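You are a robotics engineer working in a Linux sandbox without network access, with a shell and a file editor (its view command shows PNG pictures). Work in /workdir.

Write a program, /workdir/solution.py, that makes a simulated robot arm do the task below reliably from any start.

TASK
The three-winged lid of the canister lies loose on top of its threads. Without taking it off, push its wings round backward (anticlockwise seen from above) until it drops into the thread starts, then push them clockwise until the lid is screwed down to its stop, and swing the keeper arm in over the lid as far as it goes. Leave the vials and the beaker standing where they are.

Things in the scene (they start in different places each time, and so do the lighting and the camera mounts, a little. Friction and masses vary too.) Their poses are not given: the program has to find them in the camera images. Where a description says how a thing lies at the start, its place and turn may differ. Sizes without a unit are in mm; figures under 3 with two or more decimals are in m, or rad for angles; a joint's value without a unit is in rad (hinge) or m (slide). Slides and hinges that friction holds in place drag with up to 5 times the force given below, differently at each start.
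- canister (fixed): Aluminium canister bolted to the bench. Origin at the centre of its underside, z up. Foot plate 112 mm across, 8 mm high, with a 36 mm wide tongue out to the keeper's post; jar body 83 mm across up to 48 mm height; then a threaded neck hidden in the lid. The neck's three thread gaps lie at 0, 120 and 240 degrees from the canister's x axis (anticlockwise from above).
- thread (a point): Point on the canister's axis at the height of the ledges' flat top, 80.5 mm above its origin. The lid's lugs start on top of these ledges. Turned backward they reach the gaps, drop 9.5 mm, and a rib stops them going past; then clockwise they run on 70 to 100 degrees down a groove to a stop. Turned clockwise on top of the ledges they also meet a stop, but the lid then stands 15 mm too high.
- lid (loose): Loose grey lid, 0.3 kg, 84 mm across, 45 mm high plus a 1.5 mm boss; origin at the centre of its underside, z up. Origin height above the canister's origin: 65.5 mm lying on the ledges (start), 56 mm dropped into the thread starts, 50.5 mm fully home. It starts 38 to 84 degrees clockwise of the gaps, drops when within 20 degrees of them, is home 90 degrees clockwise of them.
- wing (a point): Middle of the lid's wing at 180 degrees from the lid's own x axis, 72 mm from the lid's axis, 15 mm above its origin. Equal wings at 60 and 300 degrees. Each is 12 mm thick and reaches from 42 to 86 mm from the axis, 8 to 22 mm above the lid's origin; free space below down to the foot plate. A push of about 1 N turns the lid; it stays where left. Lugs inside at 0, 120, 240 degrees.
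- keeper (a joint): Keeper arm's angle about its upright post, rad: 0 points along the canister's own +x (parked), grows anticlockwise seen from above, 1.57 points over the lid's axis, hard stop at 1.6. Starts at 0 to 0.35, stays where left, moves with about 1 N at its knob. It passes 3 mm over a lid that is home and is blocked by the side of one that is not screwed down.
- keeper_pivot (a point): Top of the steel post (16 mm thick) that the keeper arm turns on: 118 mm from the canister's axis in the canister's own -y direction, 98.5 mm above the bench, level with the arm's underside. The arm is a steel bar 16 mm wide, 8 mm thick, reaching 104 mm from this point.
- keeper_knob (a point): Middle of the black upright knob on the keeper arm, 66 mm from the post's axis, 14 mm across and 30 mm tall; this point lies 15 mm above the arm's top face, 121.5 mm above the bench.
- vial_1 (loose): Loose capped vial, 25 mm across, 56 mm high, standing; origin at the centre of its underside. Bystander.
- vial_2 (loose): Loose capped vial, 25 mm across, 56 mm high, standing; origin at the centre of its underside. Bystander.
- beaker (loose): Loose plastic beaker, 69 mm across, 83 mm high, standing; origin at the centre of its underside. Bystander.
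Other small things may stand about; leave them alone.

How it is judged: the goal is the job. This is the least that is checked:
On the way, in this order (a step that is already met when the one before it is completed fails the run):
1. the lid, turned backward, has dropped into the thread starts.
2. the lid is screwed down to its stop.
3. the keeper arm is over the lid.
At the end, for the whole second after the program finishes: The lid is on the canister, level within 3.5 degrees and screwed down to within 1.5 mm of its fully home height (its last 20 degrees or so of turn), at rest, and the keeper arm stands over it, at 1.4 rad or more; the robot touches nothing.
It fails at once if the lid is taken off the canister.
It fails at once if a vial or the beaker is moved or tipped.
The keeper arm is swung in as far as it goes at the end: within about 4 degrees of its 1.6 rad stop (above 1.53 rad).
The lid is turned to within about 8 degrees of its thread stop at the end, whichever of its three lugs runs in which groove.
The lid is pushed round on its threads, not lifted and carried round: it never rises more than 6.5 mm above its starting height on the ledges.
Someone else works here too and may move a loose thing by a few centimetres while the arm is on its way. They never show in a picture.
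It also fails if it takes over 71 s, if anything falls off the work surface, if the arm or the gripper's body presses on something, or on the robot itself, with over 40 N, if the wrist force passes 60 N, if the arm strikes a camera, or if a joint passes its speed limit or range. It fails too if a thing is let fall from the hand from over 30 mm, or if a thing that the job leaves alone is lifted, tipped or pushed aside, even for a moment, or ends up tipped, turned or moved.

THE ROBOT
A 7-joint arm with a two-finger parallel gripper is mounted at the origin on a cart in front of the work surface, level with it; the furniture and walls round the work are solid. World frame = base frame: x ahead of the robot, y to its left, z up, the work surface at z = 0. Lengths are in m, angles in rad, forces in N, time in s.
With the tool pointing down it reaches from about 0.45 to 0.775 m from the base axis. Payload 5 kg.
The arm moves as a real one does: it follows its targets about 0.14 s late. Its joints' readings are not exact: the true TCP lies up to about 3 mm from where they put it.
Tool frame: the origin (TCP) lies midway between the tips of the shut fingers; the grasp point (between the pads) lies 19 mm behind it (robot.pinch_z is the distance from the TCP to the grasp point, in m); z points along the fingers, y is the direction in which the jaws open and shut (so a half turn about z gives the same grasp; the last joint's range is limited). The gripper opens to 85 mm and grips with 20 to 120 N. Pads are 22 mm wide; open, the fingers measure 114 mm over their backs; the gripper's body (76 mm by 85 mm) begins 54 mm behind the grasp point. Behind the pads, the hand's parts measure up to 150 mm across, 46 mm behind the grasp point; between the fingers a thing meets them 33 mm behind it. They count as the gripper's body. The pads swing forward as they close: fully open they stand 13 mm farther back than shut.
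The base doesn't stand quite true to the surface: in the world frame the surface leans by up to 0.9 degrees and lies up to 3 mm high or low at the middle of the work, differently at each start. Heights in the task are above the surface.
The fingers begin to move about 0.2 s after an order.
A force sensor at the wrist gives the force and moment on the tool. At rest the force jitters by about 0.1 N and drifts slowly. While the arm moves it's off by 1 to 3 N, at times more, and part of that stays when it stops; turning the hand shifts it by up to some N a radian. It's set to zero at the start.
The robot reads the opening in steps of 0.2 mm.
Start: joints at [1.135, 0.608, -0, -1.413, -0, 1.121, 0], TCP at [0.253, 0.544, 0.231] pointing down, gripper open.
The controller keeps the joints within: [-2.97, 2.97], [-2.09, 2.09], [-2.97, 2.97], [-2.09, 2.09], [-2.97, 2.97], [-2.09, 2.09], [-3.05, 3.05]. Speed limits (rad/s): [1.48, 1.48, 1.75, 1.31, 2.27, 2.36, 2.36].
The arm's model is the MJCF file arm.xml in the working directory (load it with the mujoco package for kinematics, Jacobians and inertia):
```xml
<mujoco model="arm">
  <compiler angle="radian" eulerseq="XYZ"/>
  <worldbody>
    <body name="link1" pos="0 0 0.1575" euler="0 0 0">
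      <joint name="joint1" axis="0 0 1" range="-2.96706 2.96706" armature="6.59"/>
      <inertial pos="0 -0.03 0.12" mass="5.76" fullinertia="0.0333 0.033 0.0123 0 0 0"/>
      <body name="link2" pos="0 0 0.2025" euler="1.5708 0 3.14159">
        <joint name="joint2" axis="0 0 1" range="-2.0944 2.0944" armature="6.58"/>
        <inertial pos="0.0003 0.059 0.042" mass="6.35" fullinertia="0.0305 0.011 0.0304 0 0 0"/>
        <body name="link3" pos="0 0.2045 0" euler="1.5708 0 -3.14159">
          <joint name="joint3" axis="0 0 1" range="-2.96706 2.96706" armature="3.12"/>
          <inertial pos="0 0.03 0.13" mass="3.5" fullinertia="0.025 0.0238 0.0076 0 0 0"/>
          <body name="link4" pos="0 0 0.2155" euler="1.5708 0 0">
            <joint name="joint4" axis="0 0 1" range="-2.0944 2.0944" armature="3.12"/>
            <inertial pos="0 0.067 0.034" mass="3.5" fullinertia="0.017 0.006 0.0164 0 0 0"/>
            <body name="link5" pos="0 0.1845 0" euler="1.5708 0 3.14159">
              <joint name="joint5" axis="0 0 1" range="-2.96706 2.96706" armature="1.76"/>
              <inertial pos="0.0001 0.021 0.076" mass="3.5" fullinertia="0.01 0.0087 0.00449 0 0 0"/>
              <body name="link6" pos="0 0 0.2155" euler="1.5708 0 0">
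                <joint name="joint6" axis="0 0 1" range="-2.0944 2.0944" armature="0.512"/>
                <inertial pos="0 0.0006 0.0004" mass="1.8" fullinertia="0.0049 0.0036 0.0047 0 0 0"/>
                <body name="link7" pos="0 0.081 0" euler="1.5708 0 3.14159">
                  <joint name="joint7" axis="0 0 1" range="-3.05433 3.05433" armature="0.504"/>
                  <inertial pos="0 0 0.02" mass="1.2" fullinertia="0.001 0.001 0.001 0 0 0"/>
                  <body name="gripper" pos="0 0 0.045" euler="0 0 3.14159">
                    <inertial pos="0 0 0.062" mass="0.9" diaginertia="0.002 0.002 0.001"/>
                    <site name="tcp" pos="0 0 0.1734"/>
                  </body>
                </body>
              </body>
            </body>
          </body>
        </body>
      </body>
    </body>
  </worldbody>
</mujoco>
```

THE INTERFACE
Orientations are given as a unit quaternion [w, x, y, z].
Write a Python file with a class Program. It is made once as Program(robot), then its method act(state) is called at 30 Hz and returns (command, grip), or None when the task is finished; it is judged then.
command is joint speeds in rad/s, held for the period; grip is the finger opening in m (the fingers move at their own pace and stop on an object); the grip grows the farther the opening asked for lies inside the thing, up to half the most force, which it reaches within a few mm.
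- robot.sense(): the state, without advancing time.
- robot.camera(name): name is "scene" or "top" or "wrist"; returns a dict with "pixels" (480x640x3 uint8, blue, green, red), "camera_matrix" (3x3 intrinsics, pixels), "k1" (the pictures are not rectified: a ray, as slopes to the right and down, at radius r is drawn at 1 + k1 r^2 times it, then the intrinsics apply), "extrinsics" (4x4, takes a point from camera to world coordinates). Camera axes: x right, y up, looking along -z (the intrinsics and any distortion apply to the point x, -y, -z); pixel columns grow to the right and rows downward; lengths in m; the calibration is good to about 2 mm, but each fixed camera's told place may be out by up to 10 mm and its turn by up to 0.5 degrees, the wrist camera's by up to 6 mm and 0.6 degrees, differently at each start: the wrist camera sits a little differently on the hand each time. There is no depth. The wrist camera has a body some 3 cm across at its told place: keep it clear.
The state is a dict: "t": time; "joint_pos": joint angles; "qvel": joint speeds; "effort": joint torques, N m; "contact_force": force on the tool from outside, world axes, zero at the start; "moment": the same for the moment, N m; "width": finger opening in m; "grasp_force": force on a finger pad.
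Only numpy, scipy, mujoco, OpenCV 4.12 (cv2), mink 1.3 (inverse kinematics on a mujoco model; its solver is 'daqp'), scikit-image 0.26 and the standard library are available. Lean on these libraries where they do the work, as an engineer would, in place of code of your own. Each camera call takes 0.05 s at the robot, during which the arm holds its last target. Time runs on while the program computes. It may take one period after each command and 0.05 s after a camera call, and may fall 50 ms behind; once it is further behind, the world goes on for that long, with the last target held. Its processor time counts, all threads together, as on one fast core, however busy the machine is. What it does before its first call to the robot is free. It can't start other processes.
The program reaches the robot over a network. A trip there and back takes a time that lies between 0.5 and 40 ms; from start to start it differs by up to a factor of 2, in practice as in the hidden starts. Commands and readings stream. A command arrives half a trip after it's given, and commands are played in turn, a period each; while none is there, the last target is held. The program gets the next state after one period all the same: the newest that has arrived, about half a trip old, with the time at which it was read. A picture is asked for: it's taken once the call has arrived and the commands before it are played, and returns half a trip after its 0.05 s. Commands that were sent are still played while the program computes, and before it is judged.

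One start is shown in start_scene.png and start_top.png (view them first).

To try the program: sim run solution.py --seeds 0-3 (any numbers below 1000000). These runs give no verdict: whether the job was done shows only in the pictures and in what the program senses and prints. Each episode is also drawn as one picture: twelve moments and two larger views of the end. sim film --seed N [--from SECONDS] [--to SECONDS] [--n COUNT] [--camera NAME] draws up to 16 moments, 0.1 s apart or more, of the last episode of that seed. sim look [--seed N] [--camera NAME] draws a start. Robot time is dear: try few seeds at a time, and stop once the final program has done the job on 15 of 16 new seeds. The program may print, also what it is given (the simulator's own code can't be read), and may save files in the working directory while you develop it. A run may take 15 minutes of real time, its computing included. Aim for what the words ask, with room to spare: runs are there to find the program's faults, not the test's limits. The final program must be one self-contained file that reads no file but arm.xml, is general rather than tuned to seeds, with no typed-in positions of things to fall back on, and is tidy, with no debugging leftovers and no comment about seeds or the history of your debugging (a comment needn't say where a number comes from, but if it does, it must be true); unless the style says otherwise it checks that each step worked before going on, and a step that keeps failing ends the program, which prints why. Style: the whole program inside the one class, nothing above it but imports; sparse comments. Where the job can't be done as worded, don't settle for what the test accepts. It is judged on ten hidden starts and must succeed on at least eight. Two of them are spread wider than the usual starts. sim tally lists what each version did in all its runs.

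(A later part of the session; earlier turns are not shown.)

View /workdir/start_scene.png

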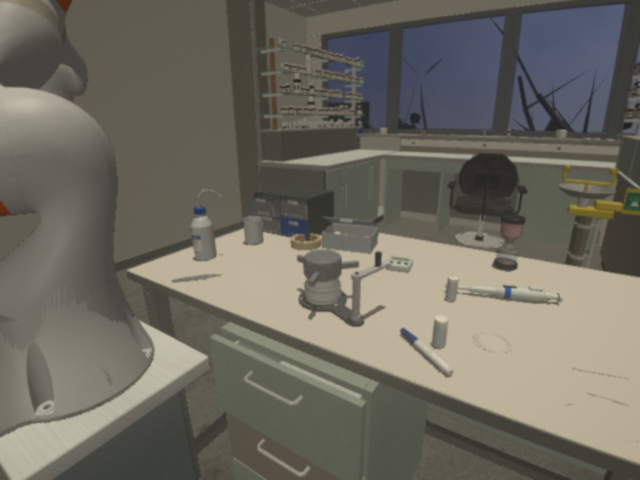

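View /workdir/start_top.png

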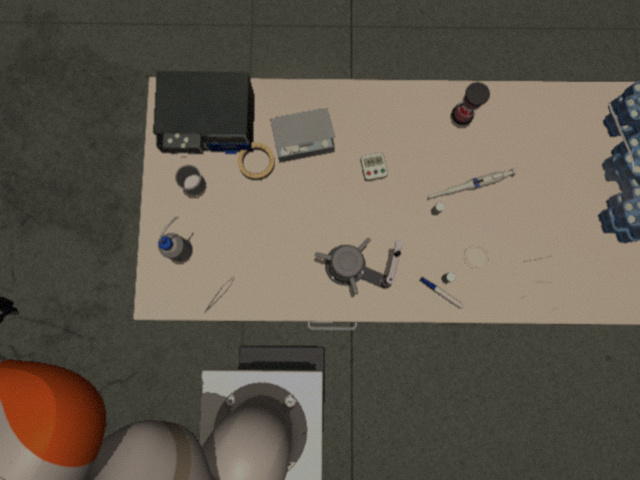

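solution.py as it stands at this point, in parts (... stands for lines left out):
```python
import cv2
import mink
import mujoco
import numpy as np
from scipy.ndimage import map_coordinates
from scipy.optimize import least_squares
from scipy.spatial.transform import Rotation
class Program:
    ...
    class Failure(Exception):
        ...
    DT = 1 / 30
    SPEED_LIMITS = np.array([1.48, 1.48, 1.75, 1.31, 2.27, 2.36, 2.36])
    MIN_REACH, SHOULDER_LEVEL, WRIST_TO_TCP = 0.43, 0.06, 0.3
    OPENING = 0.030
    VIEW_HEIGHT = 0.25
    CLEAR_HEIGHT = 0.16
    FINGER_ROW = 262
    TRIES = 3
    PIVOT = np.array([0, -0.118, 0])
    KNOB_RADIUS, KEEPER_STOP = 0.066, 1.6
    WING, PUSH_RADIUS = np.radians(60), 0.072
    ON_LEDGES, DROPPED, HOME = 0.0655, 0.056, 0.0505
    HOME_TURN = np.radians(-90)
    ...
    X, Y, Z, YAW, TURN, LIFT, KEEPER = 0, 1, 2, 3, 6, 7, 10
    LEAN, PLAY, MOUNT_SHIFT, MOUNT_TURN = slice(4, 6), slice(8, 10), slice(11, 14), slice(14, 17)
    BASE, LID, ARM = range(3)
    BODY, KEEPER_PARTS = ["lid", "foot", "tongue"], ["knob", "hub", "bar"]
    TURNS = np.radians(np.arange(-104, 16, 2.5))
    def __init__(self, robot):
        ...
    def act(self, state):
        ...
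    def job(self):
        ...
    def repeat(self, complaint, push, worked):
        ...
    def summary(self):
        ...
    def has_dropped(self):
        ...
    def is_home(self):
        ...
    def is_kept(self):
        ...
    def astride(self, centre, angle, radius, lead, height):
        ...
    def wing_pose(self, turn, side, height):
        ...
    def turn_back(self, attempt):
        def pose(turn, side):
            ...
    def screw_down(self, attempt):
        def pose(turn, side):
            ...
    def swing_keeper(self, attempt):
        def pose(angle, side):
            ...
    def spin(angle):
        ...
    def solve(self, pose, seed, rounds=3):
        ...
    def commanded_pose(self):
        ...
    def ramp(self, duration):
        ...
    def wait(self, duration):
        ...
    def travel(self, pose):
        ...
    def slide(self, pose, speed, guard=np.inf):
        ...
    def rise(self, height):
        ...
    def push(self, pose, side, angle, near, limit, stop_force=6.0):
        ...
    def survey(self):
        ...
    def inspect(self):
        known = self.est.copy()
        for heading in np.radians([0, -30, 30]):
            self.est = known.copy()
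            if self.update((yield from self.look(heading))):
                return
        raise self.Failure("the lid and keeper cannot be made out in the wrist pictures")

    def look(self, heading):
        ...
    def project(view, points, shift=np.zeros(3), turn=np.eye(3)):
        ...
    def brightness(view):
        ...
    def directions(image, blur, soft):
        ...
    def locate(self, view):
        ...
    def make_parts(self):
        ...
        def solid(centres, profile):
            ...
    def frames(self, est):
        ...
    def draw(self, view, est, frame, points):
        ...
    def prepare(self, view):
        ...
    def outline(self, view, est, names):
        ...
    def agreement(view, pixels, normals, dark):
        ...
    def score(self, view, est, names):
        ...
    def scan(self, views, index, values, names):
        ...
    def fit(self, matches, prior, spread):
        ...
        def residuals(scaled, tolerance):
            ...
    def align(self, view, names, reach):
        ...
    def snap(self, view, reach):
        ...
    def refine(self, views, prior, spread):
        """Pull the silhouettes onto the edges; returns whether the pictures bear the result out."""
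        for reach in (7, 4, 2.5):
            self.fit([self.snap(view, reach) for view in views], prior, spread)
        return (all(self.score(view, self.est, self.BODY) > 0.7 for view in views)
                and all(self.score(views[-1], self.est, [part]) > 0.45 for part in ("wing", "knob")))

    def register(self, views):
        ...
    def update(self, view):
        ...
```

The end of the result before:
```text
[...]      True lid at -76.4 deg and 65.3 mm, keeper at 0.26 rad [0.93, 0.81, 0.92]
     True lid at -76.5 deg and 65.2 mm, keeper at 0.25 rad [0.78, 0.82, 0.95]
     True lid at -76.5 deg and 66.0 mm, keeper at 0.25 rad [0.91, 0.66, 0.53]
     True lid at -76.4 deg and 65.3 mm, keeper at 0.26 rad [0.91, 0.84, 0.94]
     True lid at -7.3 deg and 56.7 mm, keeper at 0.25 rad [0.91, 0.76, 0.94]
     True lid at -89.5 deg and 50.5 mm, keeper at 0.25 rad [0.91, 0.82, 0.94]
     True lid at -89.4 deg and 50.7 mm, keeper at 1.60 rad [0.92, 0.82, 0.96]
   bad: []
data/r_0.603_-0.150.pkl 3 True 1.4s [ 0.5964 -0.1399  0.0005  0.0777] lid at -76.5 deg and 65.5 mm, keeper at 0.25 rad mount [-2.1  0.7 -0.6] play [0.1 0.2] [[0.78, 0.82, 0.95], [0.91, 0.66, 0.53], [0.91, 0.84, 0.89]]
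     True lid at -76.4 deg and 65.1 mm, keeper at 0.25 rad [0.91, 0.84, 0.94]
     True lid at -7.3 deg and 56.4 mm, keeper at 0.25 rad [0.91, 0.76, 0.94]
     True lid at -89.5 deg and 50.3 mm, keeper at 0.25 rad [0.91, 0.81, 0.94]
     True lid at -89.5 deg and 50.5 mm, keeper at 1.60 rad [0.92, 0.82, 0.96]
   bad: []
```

```bash
cd /workdir; sed -i 's/self.BODY) > 0.7 for/self.BODY) > 0.62 for/; s/np.radians(\[0, -30, 30\])/np.radians([0, 30, -15])/' solution.py; sed -n 1,265p solution.py; awk 'length>120' solution.py
```

```bash
cd /workdir; sim run solution.py --seeds 100-105
```

```text
import cv2
import mink
import mujoco
import numpy as np
from scipy.ndimage import map_coordinates
from scipy.optimize import least_squares
from scipy.spatial.transform import Rotation


class Program:
    """Pushes a wing, then the keeper's knob, with the pads of a part-open hand set astride them."""

    class Failure(Exception):
        pass

    DT = 1 / 30
    SPEED_LIMITS = np.array([1.48, 1.48, 1.75, 1.31, 2.27, 2.36, 2.36])
    MIN_REACH, SHOULDER_LEVEL, WRIST_TO_TCP = 0.43, 0.06, 0.3
    OPENING = 0.030
    VIEW_HEIGHT = 0.25
    CLEAR_HEIGHT = 0.16
    FINGER_ROW = 262
    TRIES = 3

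    PIVOT = np.array([0, -0.118, 0])
    KNOB_RADIUS, KEEPER_STOP = 0.066, 1.6
    WING, PUSH_RADIUS = np.radians(60), 0.072
    ON_LEDGES, DROPPED, HOME = 0.0655, 0.056, 0.0505
    HOME_TURN = np.radians(-90)

    # Layout of the estimate: canister pose, lid and keeper on it, error of the wrist camera's mount.
    X, Y, Z, YAW, TURN, LIFT, KEEPER = 0, 1, 2, 3, 6, 7, 10
    LEAN, PLAY, MOUNT_SHIFT, MOUNT_TURN = slice(4, 6), slice(8, 10), slice(11, 14), slice(14, 17)
    BASE, LID, ARM = range(3)
    BODY, KEEPER_PARTS = ["lid", "foot", "tongue"], ["knob", "hub", "bar"]
    TURNS = np.radians(np.arange(-104, 16, 2.5))

    def __init__(self, robot):
        cv2.setNumThreads(1)
        model = mujoco.MjModel.from_xml_path("arm.xml")
        self.arm = mink.Configuration(model)
        self.tool_task = mink.FrameTask("tcp", "site", position_cost=1.0, orientation_cost=0.3)
        self.elbow_task = mink.PostureTask(model, cost=[0, 0, 0.05, 0, 0, 0, 0])
        self.elbow_task.set_target(np.zeros(7))
        self.limits = [mink.ConfigurationLimit(model, min_distance_from_limits=0.03)]
        self.parts = self.make_parts()
        self.est = np.zeros(17)
        self.robot = robot
        self.state = robot.sense()
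        self.q = np.array(self.state["joint_pos"])
        self.steps = self.job()

    def act(self, state):
        self.state = state
        target = next(self.steps, None)
        if target is None:
            return None
        speed = (target - self.q) / self.DT
        speed /= max(1.0, np.max(np.abs(speed) / (0.85 * self.SPEED_LIMITS)))
        self.q = self.q + speed * self.DT
        return speed, self.OPENING

    # The job

    def job(self):
        try:
            yield from self.survey()
            yield from self.repeat("the lid did not drop into the thread starts", self.turn_back, self.has_dropped)
            yield from self.repeat("the lid did not screw down to its stop", self.screw_down, self.is_home)
            yield from self.repeat("the keeper did not reach its stop", self.swing_keeper, self.is_kept)
            print("Done:", self.summary())
        except self.Failure as failure:
            print("Stopped:", failure)

    def repeat(self, complaint, push, worked):
        for attempt in range(self.TRIES):
            ended_well = yield from push(attempt)
            yield from self.inspect()
            if ended_well and worked():
                return
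            print(f"Try {attempt + 1}: {complaint}; {self.summary()}")
        raise self.Failure(complaint)

    def summary(self):
        return (f"lid at {np.degrees(self.est[self.TURN]):.1f} deg and {1000 * self.est[self.LIFT]:.1f} mm, "
                f"keeper at {self.est[self.KEEPER]:.2f} rad")

    def has_dropped(self):
        return self.est[self.LIFT] < (self.ON_LEDGES + self.DROPPED) / 2

    def is_home(self):
        return self.est[self.LIFT] < self.HOME + 0.004 and self.est[self.TURN] < self.HOME_TURN + np.radians(6)

    def is_kept(self):
        return self.is_home() and self.est[self.KEEPER] > self.KEEPER_STOP - 0.05

    def astride(self, centre, angle, radius, lead, height):
        turn, origin = self.frames(self.est)[self.BASE]
        local = centre + self.spin(angle) @ [radius, lead, height]
        return np.r_[origin + turn @ local, self.est[self.YAW] + angle]

    def wing_pose(self, turn, side, height):
        """Hand astride the wing on the far side; side +1 lays a pad on it to push anticlockwise, -1 clockwise."""
        return self.astride(np.zeros(3), self.WING + turn, self.PUSH_RADIUS, side * (self.OPENING / 2 - 0.006), height)

    def turn_back(self, attempt):
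        def pose(turn, side):
            return self.wing_pose(turn, side, 0.067)

        goal = np.radians(-5 + 9 * attempt)
        return (yield from self.push(pose, +1, self.est[self.TURN], goal - np.radians(3), goal)) != "obstructed"

    def screw_down(self, attempt):
        def pose(turn, side):
            return self.wing_pose(turn, side, np.interp(turn, [self.HOME_TURN, 0], [0.061, 0.066]))

        near, limit = self.HOME_TURN + np.radians([7, -16])
        return (yield from self.push(pose, -1, self.est[self.TURN], near, limit, 6 + 3 * attempt)) == "stopped"

    def swing_keeper(self, attempt):
        def pose(angle, side):
            return self.astride(self.PIVOT, angle, self.KNOB_RADIUS, side * (self.OPENING / 2 - 0.007), 0.117)

        near, limit = self.KEEPER_STOP - 0.12, self.KEEPER_STOP + 0.2
        return (yield from self.push(pose, +1, self.est[self.KEEPER], near, limit, 6 + 3 * attempt)) == "stopped"

    # Motion; a pose is the TCP's x, y, z and the heading of the tool's x axis

    @staticmethod
    def spin(angle):
        c, s = np.cos(angle), np.sin(angle)
        return np.array([[c, -s, 0], [s, c, 0], [0, 0, 1]])

    def solve(self, pose, seed, rounds=3):
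        """The tool points down, leaning outward only where it is too near the base for that."""
        reach = np.hypot(pose[0], pose[1])
        nearest = np.sqrt(self.MIN_REACH ** 2 - (pose[2] - self.SHOULDER_LEVEL) ** 2)
        lean = max(0.0, nearest - reach) / self.WRIST_TO_TCP * np.array([-pose[1], pose[0], 0]) / reach
        turn = Rotation.from_rotvec(lean).as_matrix() @ self.spin(pose[3]) @ np.diag([1.0, -1, -1])
        self.tool_task.set_target(mink.SE3.from_rotation_and_translation(mink.SO3.from_matrix(turn), pose[:3]))
        self.arm.update(seed)
        for _ in range(rounds):
            step = mink.solve_ik(self.arm, [self.tool_task, self.elbow_task], 1.0, "daqp", 1e-4, limits=self.limits)
            self.arm.integrate_inplace(step, 1.0)
        if np.linalg.norm(self.tool_task.compute_error(self.arm)[:3]) > 0.003:
            raise self.Failure(f"the point {np.round(pose[:3], 3)} is out of reach")
        return self.arm.q

    def commanded_pose(self):
        self.arm.update(self.q)
        tool = self.arm.get_transform_frame_to_world("tcp", "site").as_matrix()
        return np.r_[tool[:3, 3], np.arctan2(tool[1, 0], tool[0, 0])]

    def ramp(self, duration):
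        count = int(np.ceil(duration / self.DT))
        return 0.5 - 0.5 * np.cos(np.pi * np.arange(1, count + 1) / count)

    def wait(self, duration):
        for _ in range(round(duration / self.DT)):
            yield self.q

    def travel(self, pose):
        seed = self.q.copy()
        seed[0] = np.arctan2(pose[1], pose[0])
        seed[6] = seed[0] - pose[3]
        start, goal = self.q, self.solve(pose, seed, rounds=20)
        for s in self.ramp(max(0.7, 2.3 * np.max(np.abs(goal - start) / self.SPEED_LIMITS))):
            yield start + s * (goal - start)

    def slide(self, pose, speed, guard=np.inf):
        """Straight move; returns False if the force changed by more than guard on the way."""
        start, rest = self.commanded_pose(), self.state["contact_force"]
        step = pose - start
        step[3] = (step[3] + np.pi) % (2 * np.pi) - np.pi
        for s in self.ramp(max(0.35, np.linalg.norm(step[:3]) / speed)):
            if np.linalg.norm(self.state["contact_force"] - rest) > guard:
                return False
            yield self.solve(start + s * step, self.q)
        return True

    def rise(self, height):
        pose = self.commanded_pose()
        pose[2] = height
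        yield from self.slide(pose, 0.14)

    def push(self, pose, side, angle, near, limit, stop_force=6.0):
        """Come down astride, push along the arc (briskly to near, then creeping until a stop or limit), and leave."""
        start = pose(angle, 0)
        yield from self.travel(np.r_[start[:2], self.CLEAR_HEIGHT, start[3]])
        yield from self.wait(0.2)
        if not ((yield from self.slide(start + [0, 0, 0.03, 0], 0.1, guard=9.0))
                and (yield from self.slide(start, 0.03, guard=9.0))):
            yield from self.rise(self.CLEAR_HEIGHT)
            return "obstructed"
        yield from self.wait(0.2)
        rest = self.state["contact_force"]
        yield from self.slide(pose(angle, side), 0.02)
        rate, drag, stopped = 0.0, [], False
        while side * (limit - angle) > 0 and not stopped:
            left = side * (near - angle)
            rate = min(rate + 1.0 * self.DT, 0.5, np.sqrt(0.08 ** 2 + max(left, 0)))
            angle += side * rate * self.DT
            here = pose(angle, side)
            yield self.solve(here, self.q)
            drag.append(side * (rest - self.state["contact_force"]) @ self.spin(here[3])[:, 1])
            stopped = drag[-1] > 18 or (left < 0 and drag[-1] > np.median(drag[-75:]) + stop_force)
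        yield from self.slide(pose(angle, 0), 0.02)
        yield from self.rise(self.CLEAR_HEIGHT)
        return "stopped" if stopped else "free"

    # Looking

    def survey(self):
        self.locate(self.robot.camera("top"))
        rough = self.est.copy()
        yield from self.rise(self.VIEW_HEIGHT + 0.03)
        for headings in np.radians([[75, -75, 0], [-55, 85, -20]]):
            self.est, views = rough.copy(), []
            for heading in headings:
                views.append((yield from self.look(heading)))
            if self.register(views):
                return
        raise self.Failure("the canister cannot be made out in the wrist pictures")

    def inspect(self):
        known = self.est.copy()
        for heading in np.radians([0, 30, -15]):
            self.est = known.copy()
            if self.update((yield from self.look(heading))):
                return
        raise self.Failure("the lid and keeper cannot be made out in the wrist pictures")

    def look(self, heading):
        yaw = self.est[self.YAW]
        middle = self.est[:3] + self.spin(yaw) @ [0.005, -0.02, 0]
        spot = middle + self.spin(yaw + heading) @ [-0.042, 0.024, 0]
        yield from self.travel(np.r_[spot[:2], self.VIEW_HEIGHT, yaw + heading])
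        yield from self.wait(0.3)
        return self.prepare(self.robot.camera("wrist"))

    @staticmethod
    def project(view, points, shift=np.zeros(3), turn=np.eye(3)):
        pose, lens = view["extrinsics"], view["camera_matrix"]
        local = ((points - pose[:3, 3]) @ pose[:3, :3] - shift) @ turn
        ray = local[..., :2] * [1, -1] / -local[..., 2:]
        ray *= 1 + view["k1"] * np.sum(ray ** 2, axis=-1, keepdims=True)
        return ray * np.diag(lens)[:2] + lens[:2, 2]

    @staticmethod
    def brightness(view):
        return np.log(cv2.cvtColor(view["pixels"], cv2.COLOR_BGR2GRAY).astype(np.float32) + 15)

    @staticmethod
    def directions(image, blur, soft):
        """Gradients by row and column, scaled so that every clear edge counts about the same."""
        slope = np.dstack(np.gradient(cv2.GaussianBlur(image, (0, 0), blur)))
        return (slope / np.sqrt(np.sum(slope ** 2, axis=2, keepdims=True) + soft ** 2)).astype(np.float32)

    def locate(self, view):
        """Find the dark foot plate and its tongue in the top picture."""
        cell, half = 0.003, 48
        x, y = np.meshgrid(np.arange(0.18, 0.92, cell), np.arange(-0.6, 0.5, cell), indexing="ij")
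        pixels = self.project(view, np.dstack([x, y, np.full_like(x, 0.008)])).astype(np.float32)
        field = self.directions(cv2.remap(self.brightness(view), pixels, None, cv2.INTER_LINEAR), 1.0, 0.05)
        grid = np.dstack(np.mgrid[-half:half + 1, -half:half + 1]) * cell
```

```text
seed 100: ran (40.11 s, 1.41 s of it while the program computed)
  peaks (forces smoothed over 0.04 s; joint_speed as a share of its limit): {'wrist_N': 13.17, 'joint_speed': 0.67}
  printed:
    Done: lid at -89.3 deg and 50.4 mm, keeper at 1.59 rad
seed 101: ran (40.1 s, 1.48 s of it while the program computed)
  peaks (forces smoothed over 0.04 s; joint_speed as a share of its limit): {'wrist_N': 11.03, 'joint_speed': 0.68}
  printed:
    Done: lid at -89.4 deg and 50.1 mm, keeper at 1.61 rad
seed 102: ran (40.1 s, 1.4 s of it while the program computed)
  peaks (forces smoothed over 0.04 s; joint_speed as a share of its limit): {'wrist_N': 12.55, 'joint_speed': 0.68}
  printed:
    Done: lid at -89.4 deg and 49.6 mm, keeper at 1.59 rad
seed 103: ran (40.68 s, 1.66 s of it while the program computed)
  peaks (forces smoothed over 0.04 s; joint_speed as a share of its limit): {'wrist_N': 12.76, 'joint_speed': 0.67}
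  printed:
    Done: lid at -89.6 deg and 50.2 mm, keeper at 1.60 rad
seed 104: ran (40.27 s, 1.41 s of it while the program computed)
  peaks (forces smoothed over 0.04 s; joint_speed as a share of its limit): {'wrist_N': 12.84, 'joint_speed': 0.67}
  printed:
    Done: lid at -89.3 deg and 49.9 mm, keeper at 1.60 rad
seed 105: ran (39.78 s, 1.38 s of it while the program computed)
  peaks (forces smoothed over 0.04 s; joint_speed as a share of its limit): {'wrist_N': 13.73, 'joint_speed': 0.67}
  printed:
    Done: lid at -89.4 deg and 50.1 mm, keeper at 1.60 rad
seed 100 drawn, picture: /workdir/pics/film_15_100.png
seed 101 drawn, picture: /workdir/pics/film_15_101.png
seed 102 drawn, picture: /workdir/pics/film_15_102.png
seed 103 drawn, picture: /workdir/pics/film_15_103.png
seed 104 drawn, picture: /workdir/pics/film_15_104.png
seed 105 drawn, picture: /workdir/pics/film_15_105.png
6 run
```

```bash
cd /workdir; sim run solution.py --seeds 106-115 | grep -v drawn; python - <<'E'
import cv2,glob,numpy as np
fs=[sorted(glob.glob(f'pics/film_*_{s}.png'))[-1] for s in range(100,116)]
ims=[cv2.imread(f) for f in fs]
W=[cv2.resize(i[675:1000,100:560],None,fx=.95,fy=.95) for i in ims]
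cv2.imwrite('m.png',np.vstack([np.hstack(W[i:i+4]) for i in range(0,16,4)]))
S=[cv2.resize(np.vstack([i[75:190,70:300],i[525:640,970:1200]]),None,fx=2,fy=2,interpolation=cv2.INTER_CUBIC) for i in ims]
cv2.imwrite('m2.png',np.vstack([np.hstack(S[i:i+4]) for i in range(0,16,4)]))
E
sim tally
```

View /workdir/m.png

View /workdir/m2.png

```text
seed 106: ran (40.78 s, 1.57 s of it while the program computed)
  peaks (forces smoothed over 0.04 s; joint_speed as a share of its limit): {'wrist_N': 11.41, 'joint_speed': 0.68}
  printed:
    Done: lid at -89.5 deg and 51.0 mm, keeper at 1.60 rad
seed 107: ran (40.03 s, 1.41 s of it while the program computed)
  peaks (forces smoothed over 0.04 s; joint_speed as a share of its limit): {'wrist_N': 13.49, 'joint_speed': 0.68}
  printed:
    Done: lid at -89.6 deg and 50.1 mm, keeper at 1.60 rad
seed 108: ran (39.44 s, 1.45 s of it while the program computed)
  peaks (forces smoothed over 0.04 s; joint_speed as a share of its limit): {'wrist_N': 14.62, 'joint_speed': 0.67}
  printed:
    Done: lid at -89.4 deg and 50.1 mm, keeper at 1.60 rad
seed 109: ran (39.96 s, 1.53 s of it while the program computed)
  peaks (forces smoothed over 0.04 s; joint_speed as a share of its limit): {'wrist_N': 13.73, 'joint_speed': 0.67}
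  printed:
    Done: lid at -89.4 deg and 50.1 mm, keeper at 1.61 rad
seed 110: ran (39.93 s, 1.46 s of it while the program computed)
  peaks (forces smoothed over 0.04 s; joint_speed as a share of its limit): {'wrist_N': 12.47, 'joint_speed': 0.68}
  printed:
    Done: lid at -89.5 deg and 50.9 mm, keeper at 1.61 rad
seed 111: ran (39.68 s, 1.36 s of it while the program computed)
  peaks (forces smoothed over 0.04 s; joint_speed as a share of its limit): {'wrist_N': 15.37, 'joint_speed': 0.67}
  printed:
    Done: lid at -89.4 deg and 50.1 mm, keeper at 1.61 rad
seed 112: ran (40.81 s, 1.48 s of it while the program computed)
  peaks (forces smoothed over 0.04 s; joint_speed as a share of its limit): {'wrist_N': 13.79, 'joint_speed': 0.68}
  printed:
    Done: lid at -89.5 deg and 50.7 mm, keeper at 1.60 rad
seed 113: ran (41.22 s, 1.46 s of it while the program computed)
  peaks (forces smoothed over 0.04 s; joint_speed as a share of its limit): {'wrist_N': 13.26, 'joint_speed': 0.67}
  printed:
    Done: lid at -89.5 deg and 50.1 mm, keeper at 1.60 rad
seed 114: ran (40.46 s, 1.39 s of it while the program computed)
  peaks (forces smoothed over 0.04 s; joint_speed as a share of its limit): {'wrist_N': 15.15, 'joint_speed': 0.68}
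  printed:
    Done: lid at -89.5 deg and 50.3 mm, keeper at 1.62 rad
seed 115: ran (41.27 s, 1.64 s of it while the program computed)
  peaks (forces smoothed over 0.04 s; joint_speed as a share of its limit): {'wrist_N': 13.44, 'joint_speed': 0.67}
  printed:
    Done: lid at -89.6 deg and 49.5 mm, keeper at 1.60 rad
10 run
version 1, probe0.py: 1 runs, on seeds 1; peak wrist force 0 N, highest fall 0 mm, largest shift of a thing to be left alone 0 mm
version 2, probe1.py: 2 runs, on seeds 4-5; peak wrist force 2 N, highest fall 0 mm, largest shift of a thing to be left alone 0 mm
version 3, dev.py: 2 runs, on seeds 4-5; peak wrist force 16 N, highest fall 1 mm, largest shift of a thing to be left alone 0 mm
version 4, dev.py: 4 runs, on seeds 0-3; peak wrist force 12 N, highest fall 0 mm, largest shift of a thing to be left alone 0 mm
version 5, solution.py as it stands: 16 runs, on seeds 100-115; peak wrist force 15 N, highest fall 1 mm, largest shift of a thing to be left alone 0 mm
```

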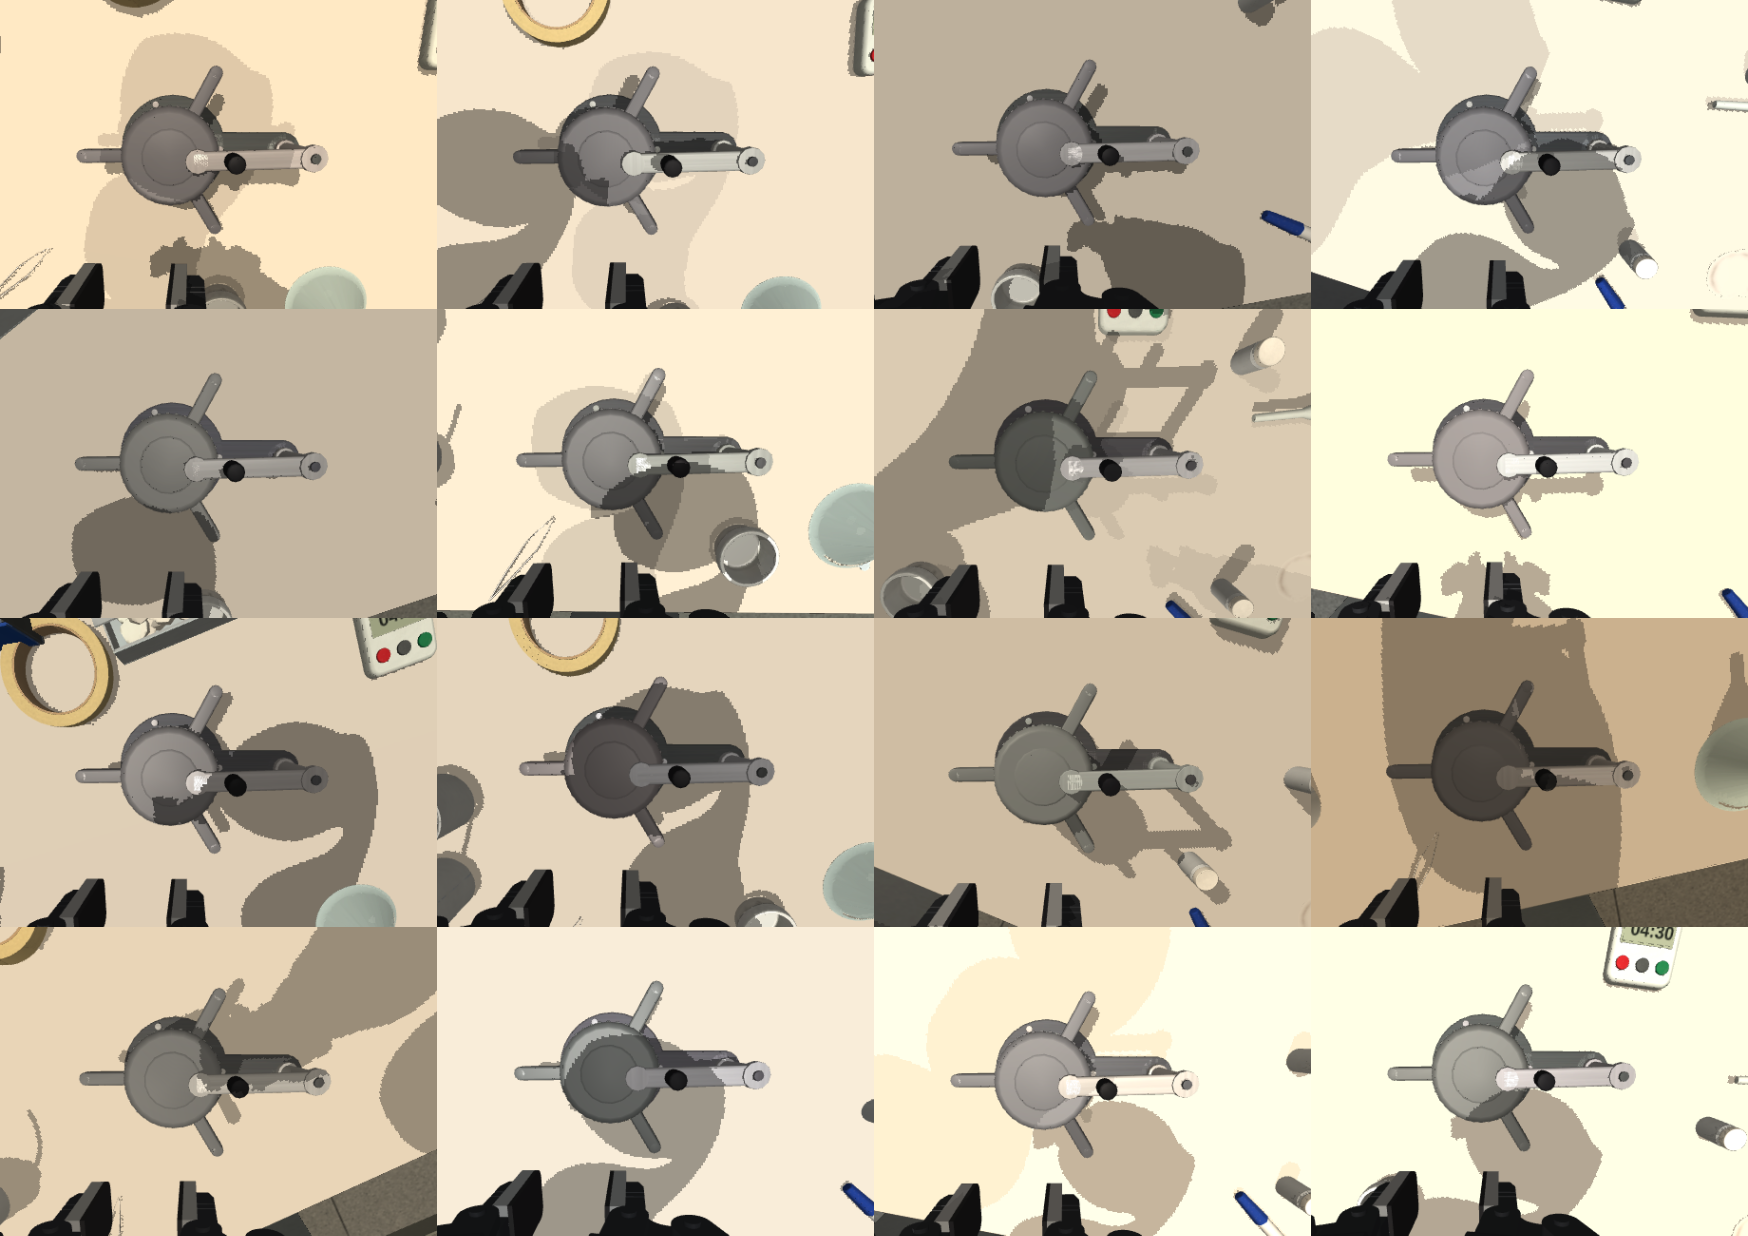

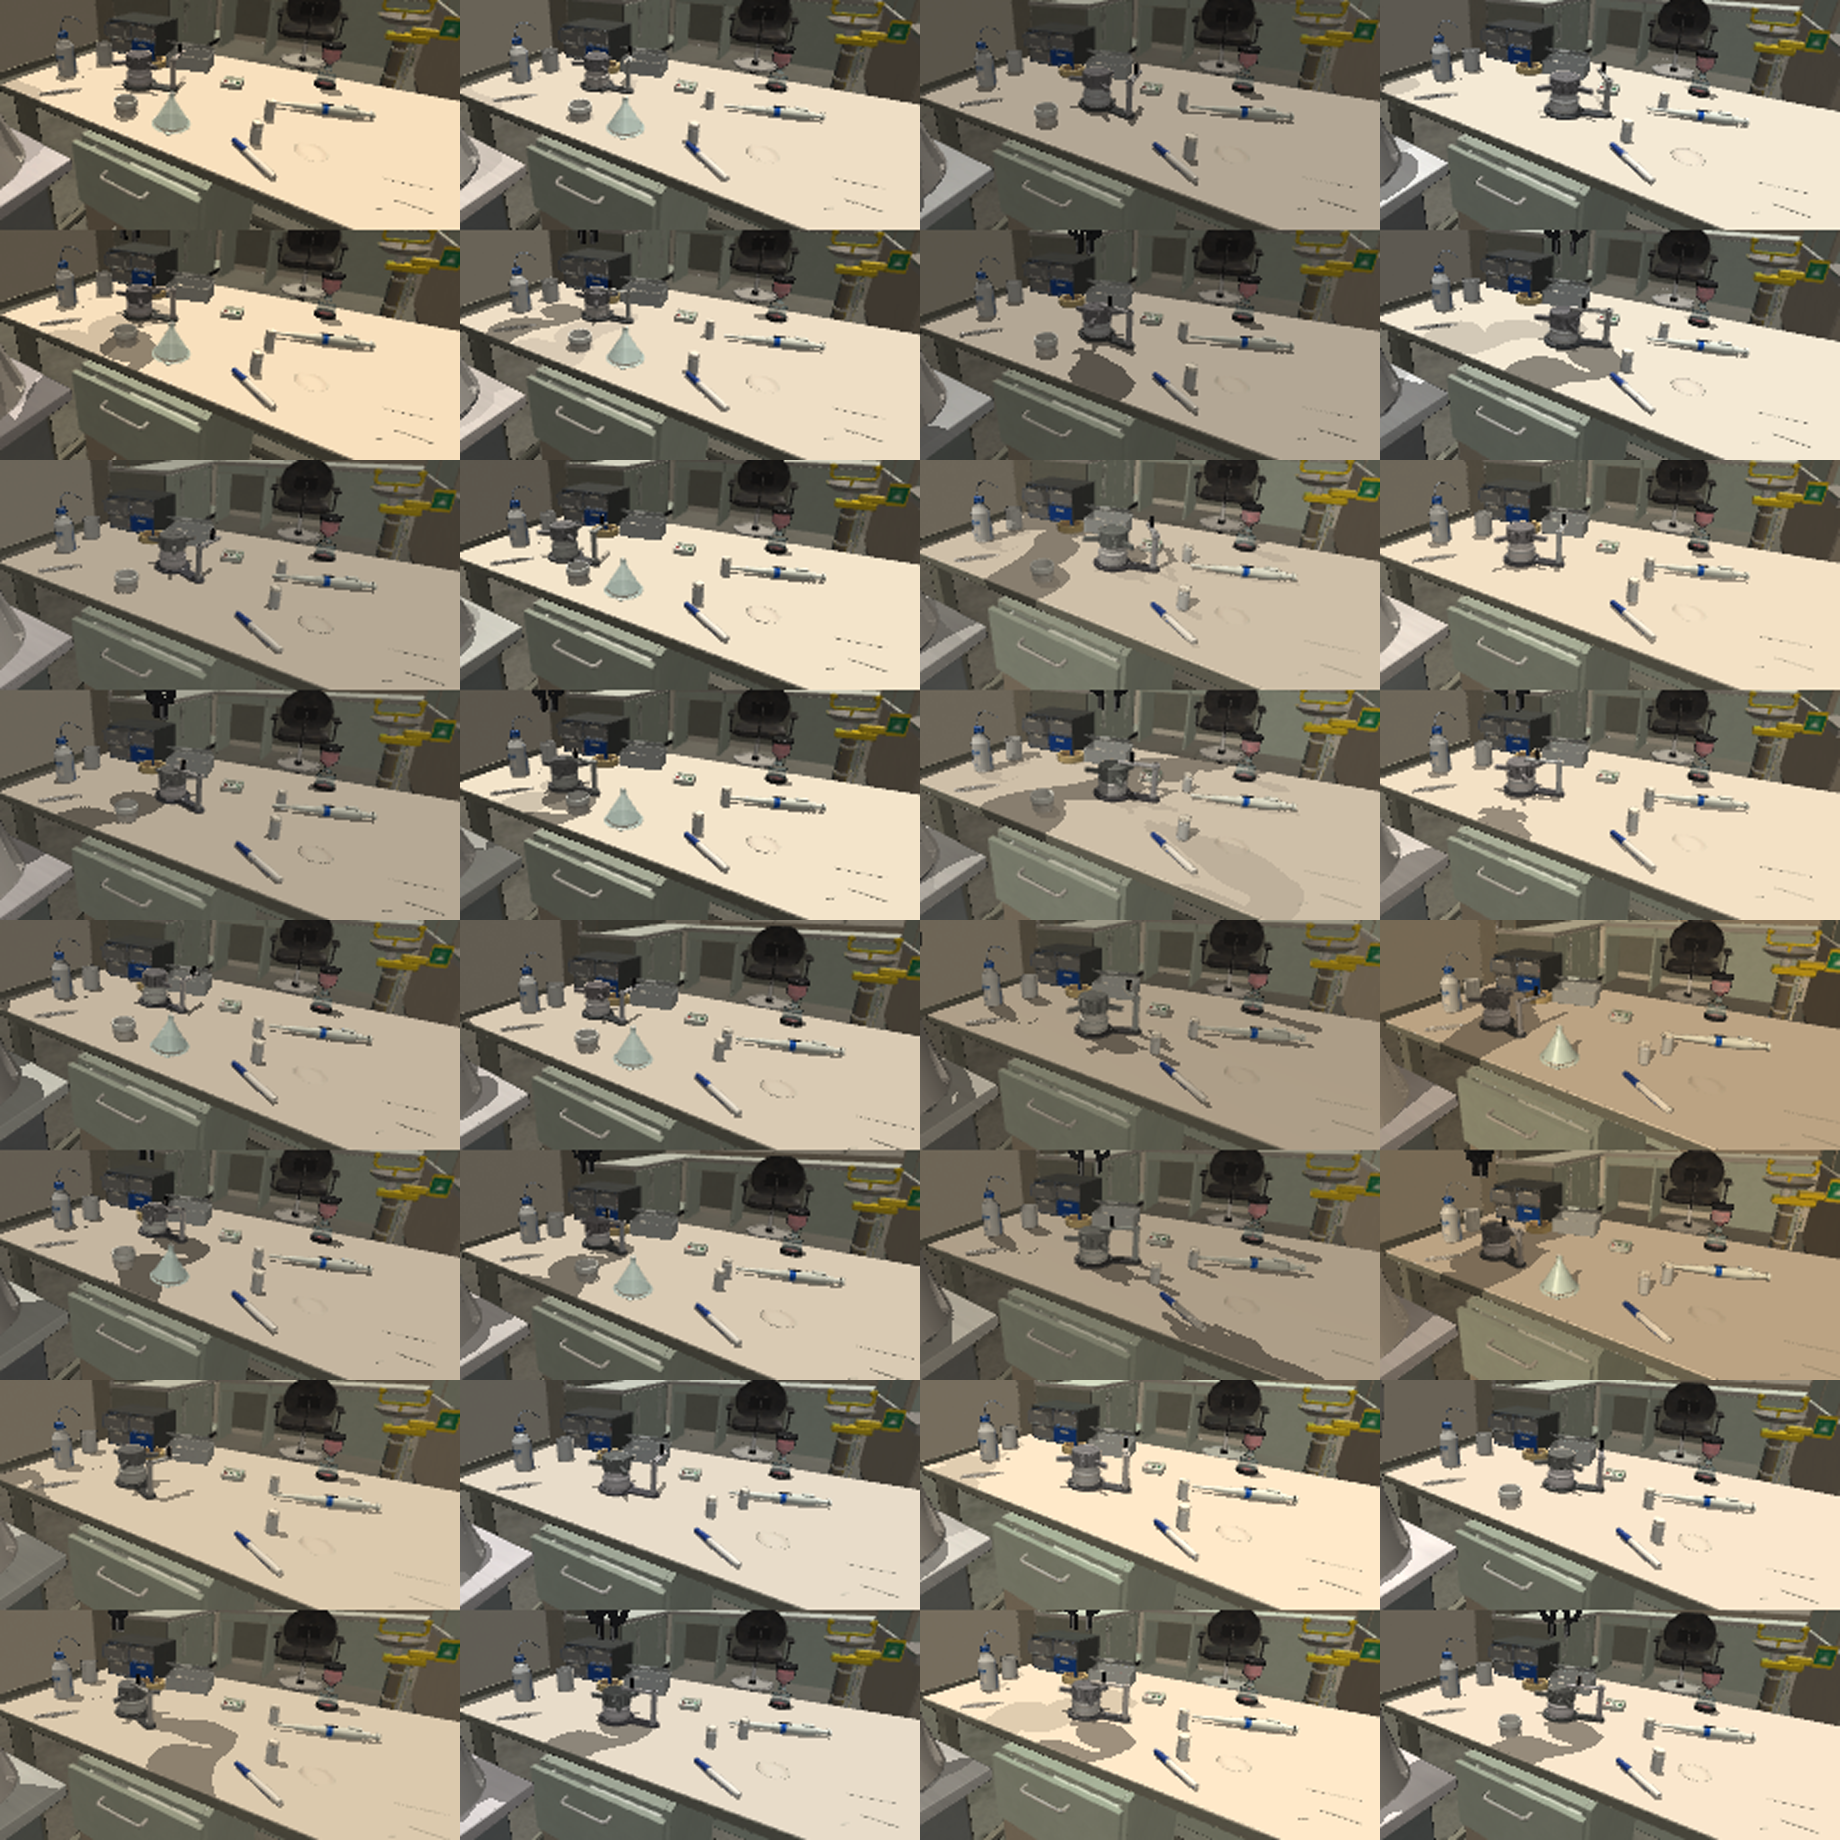

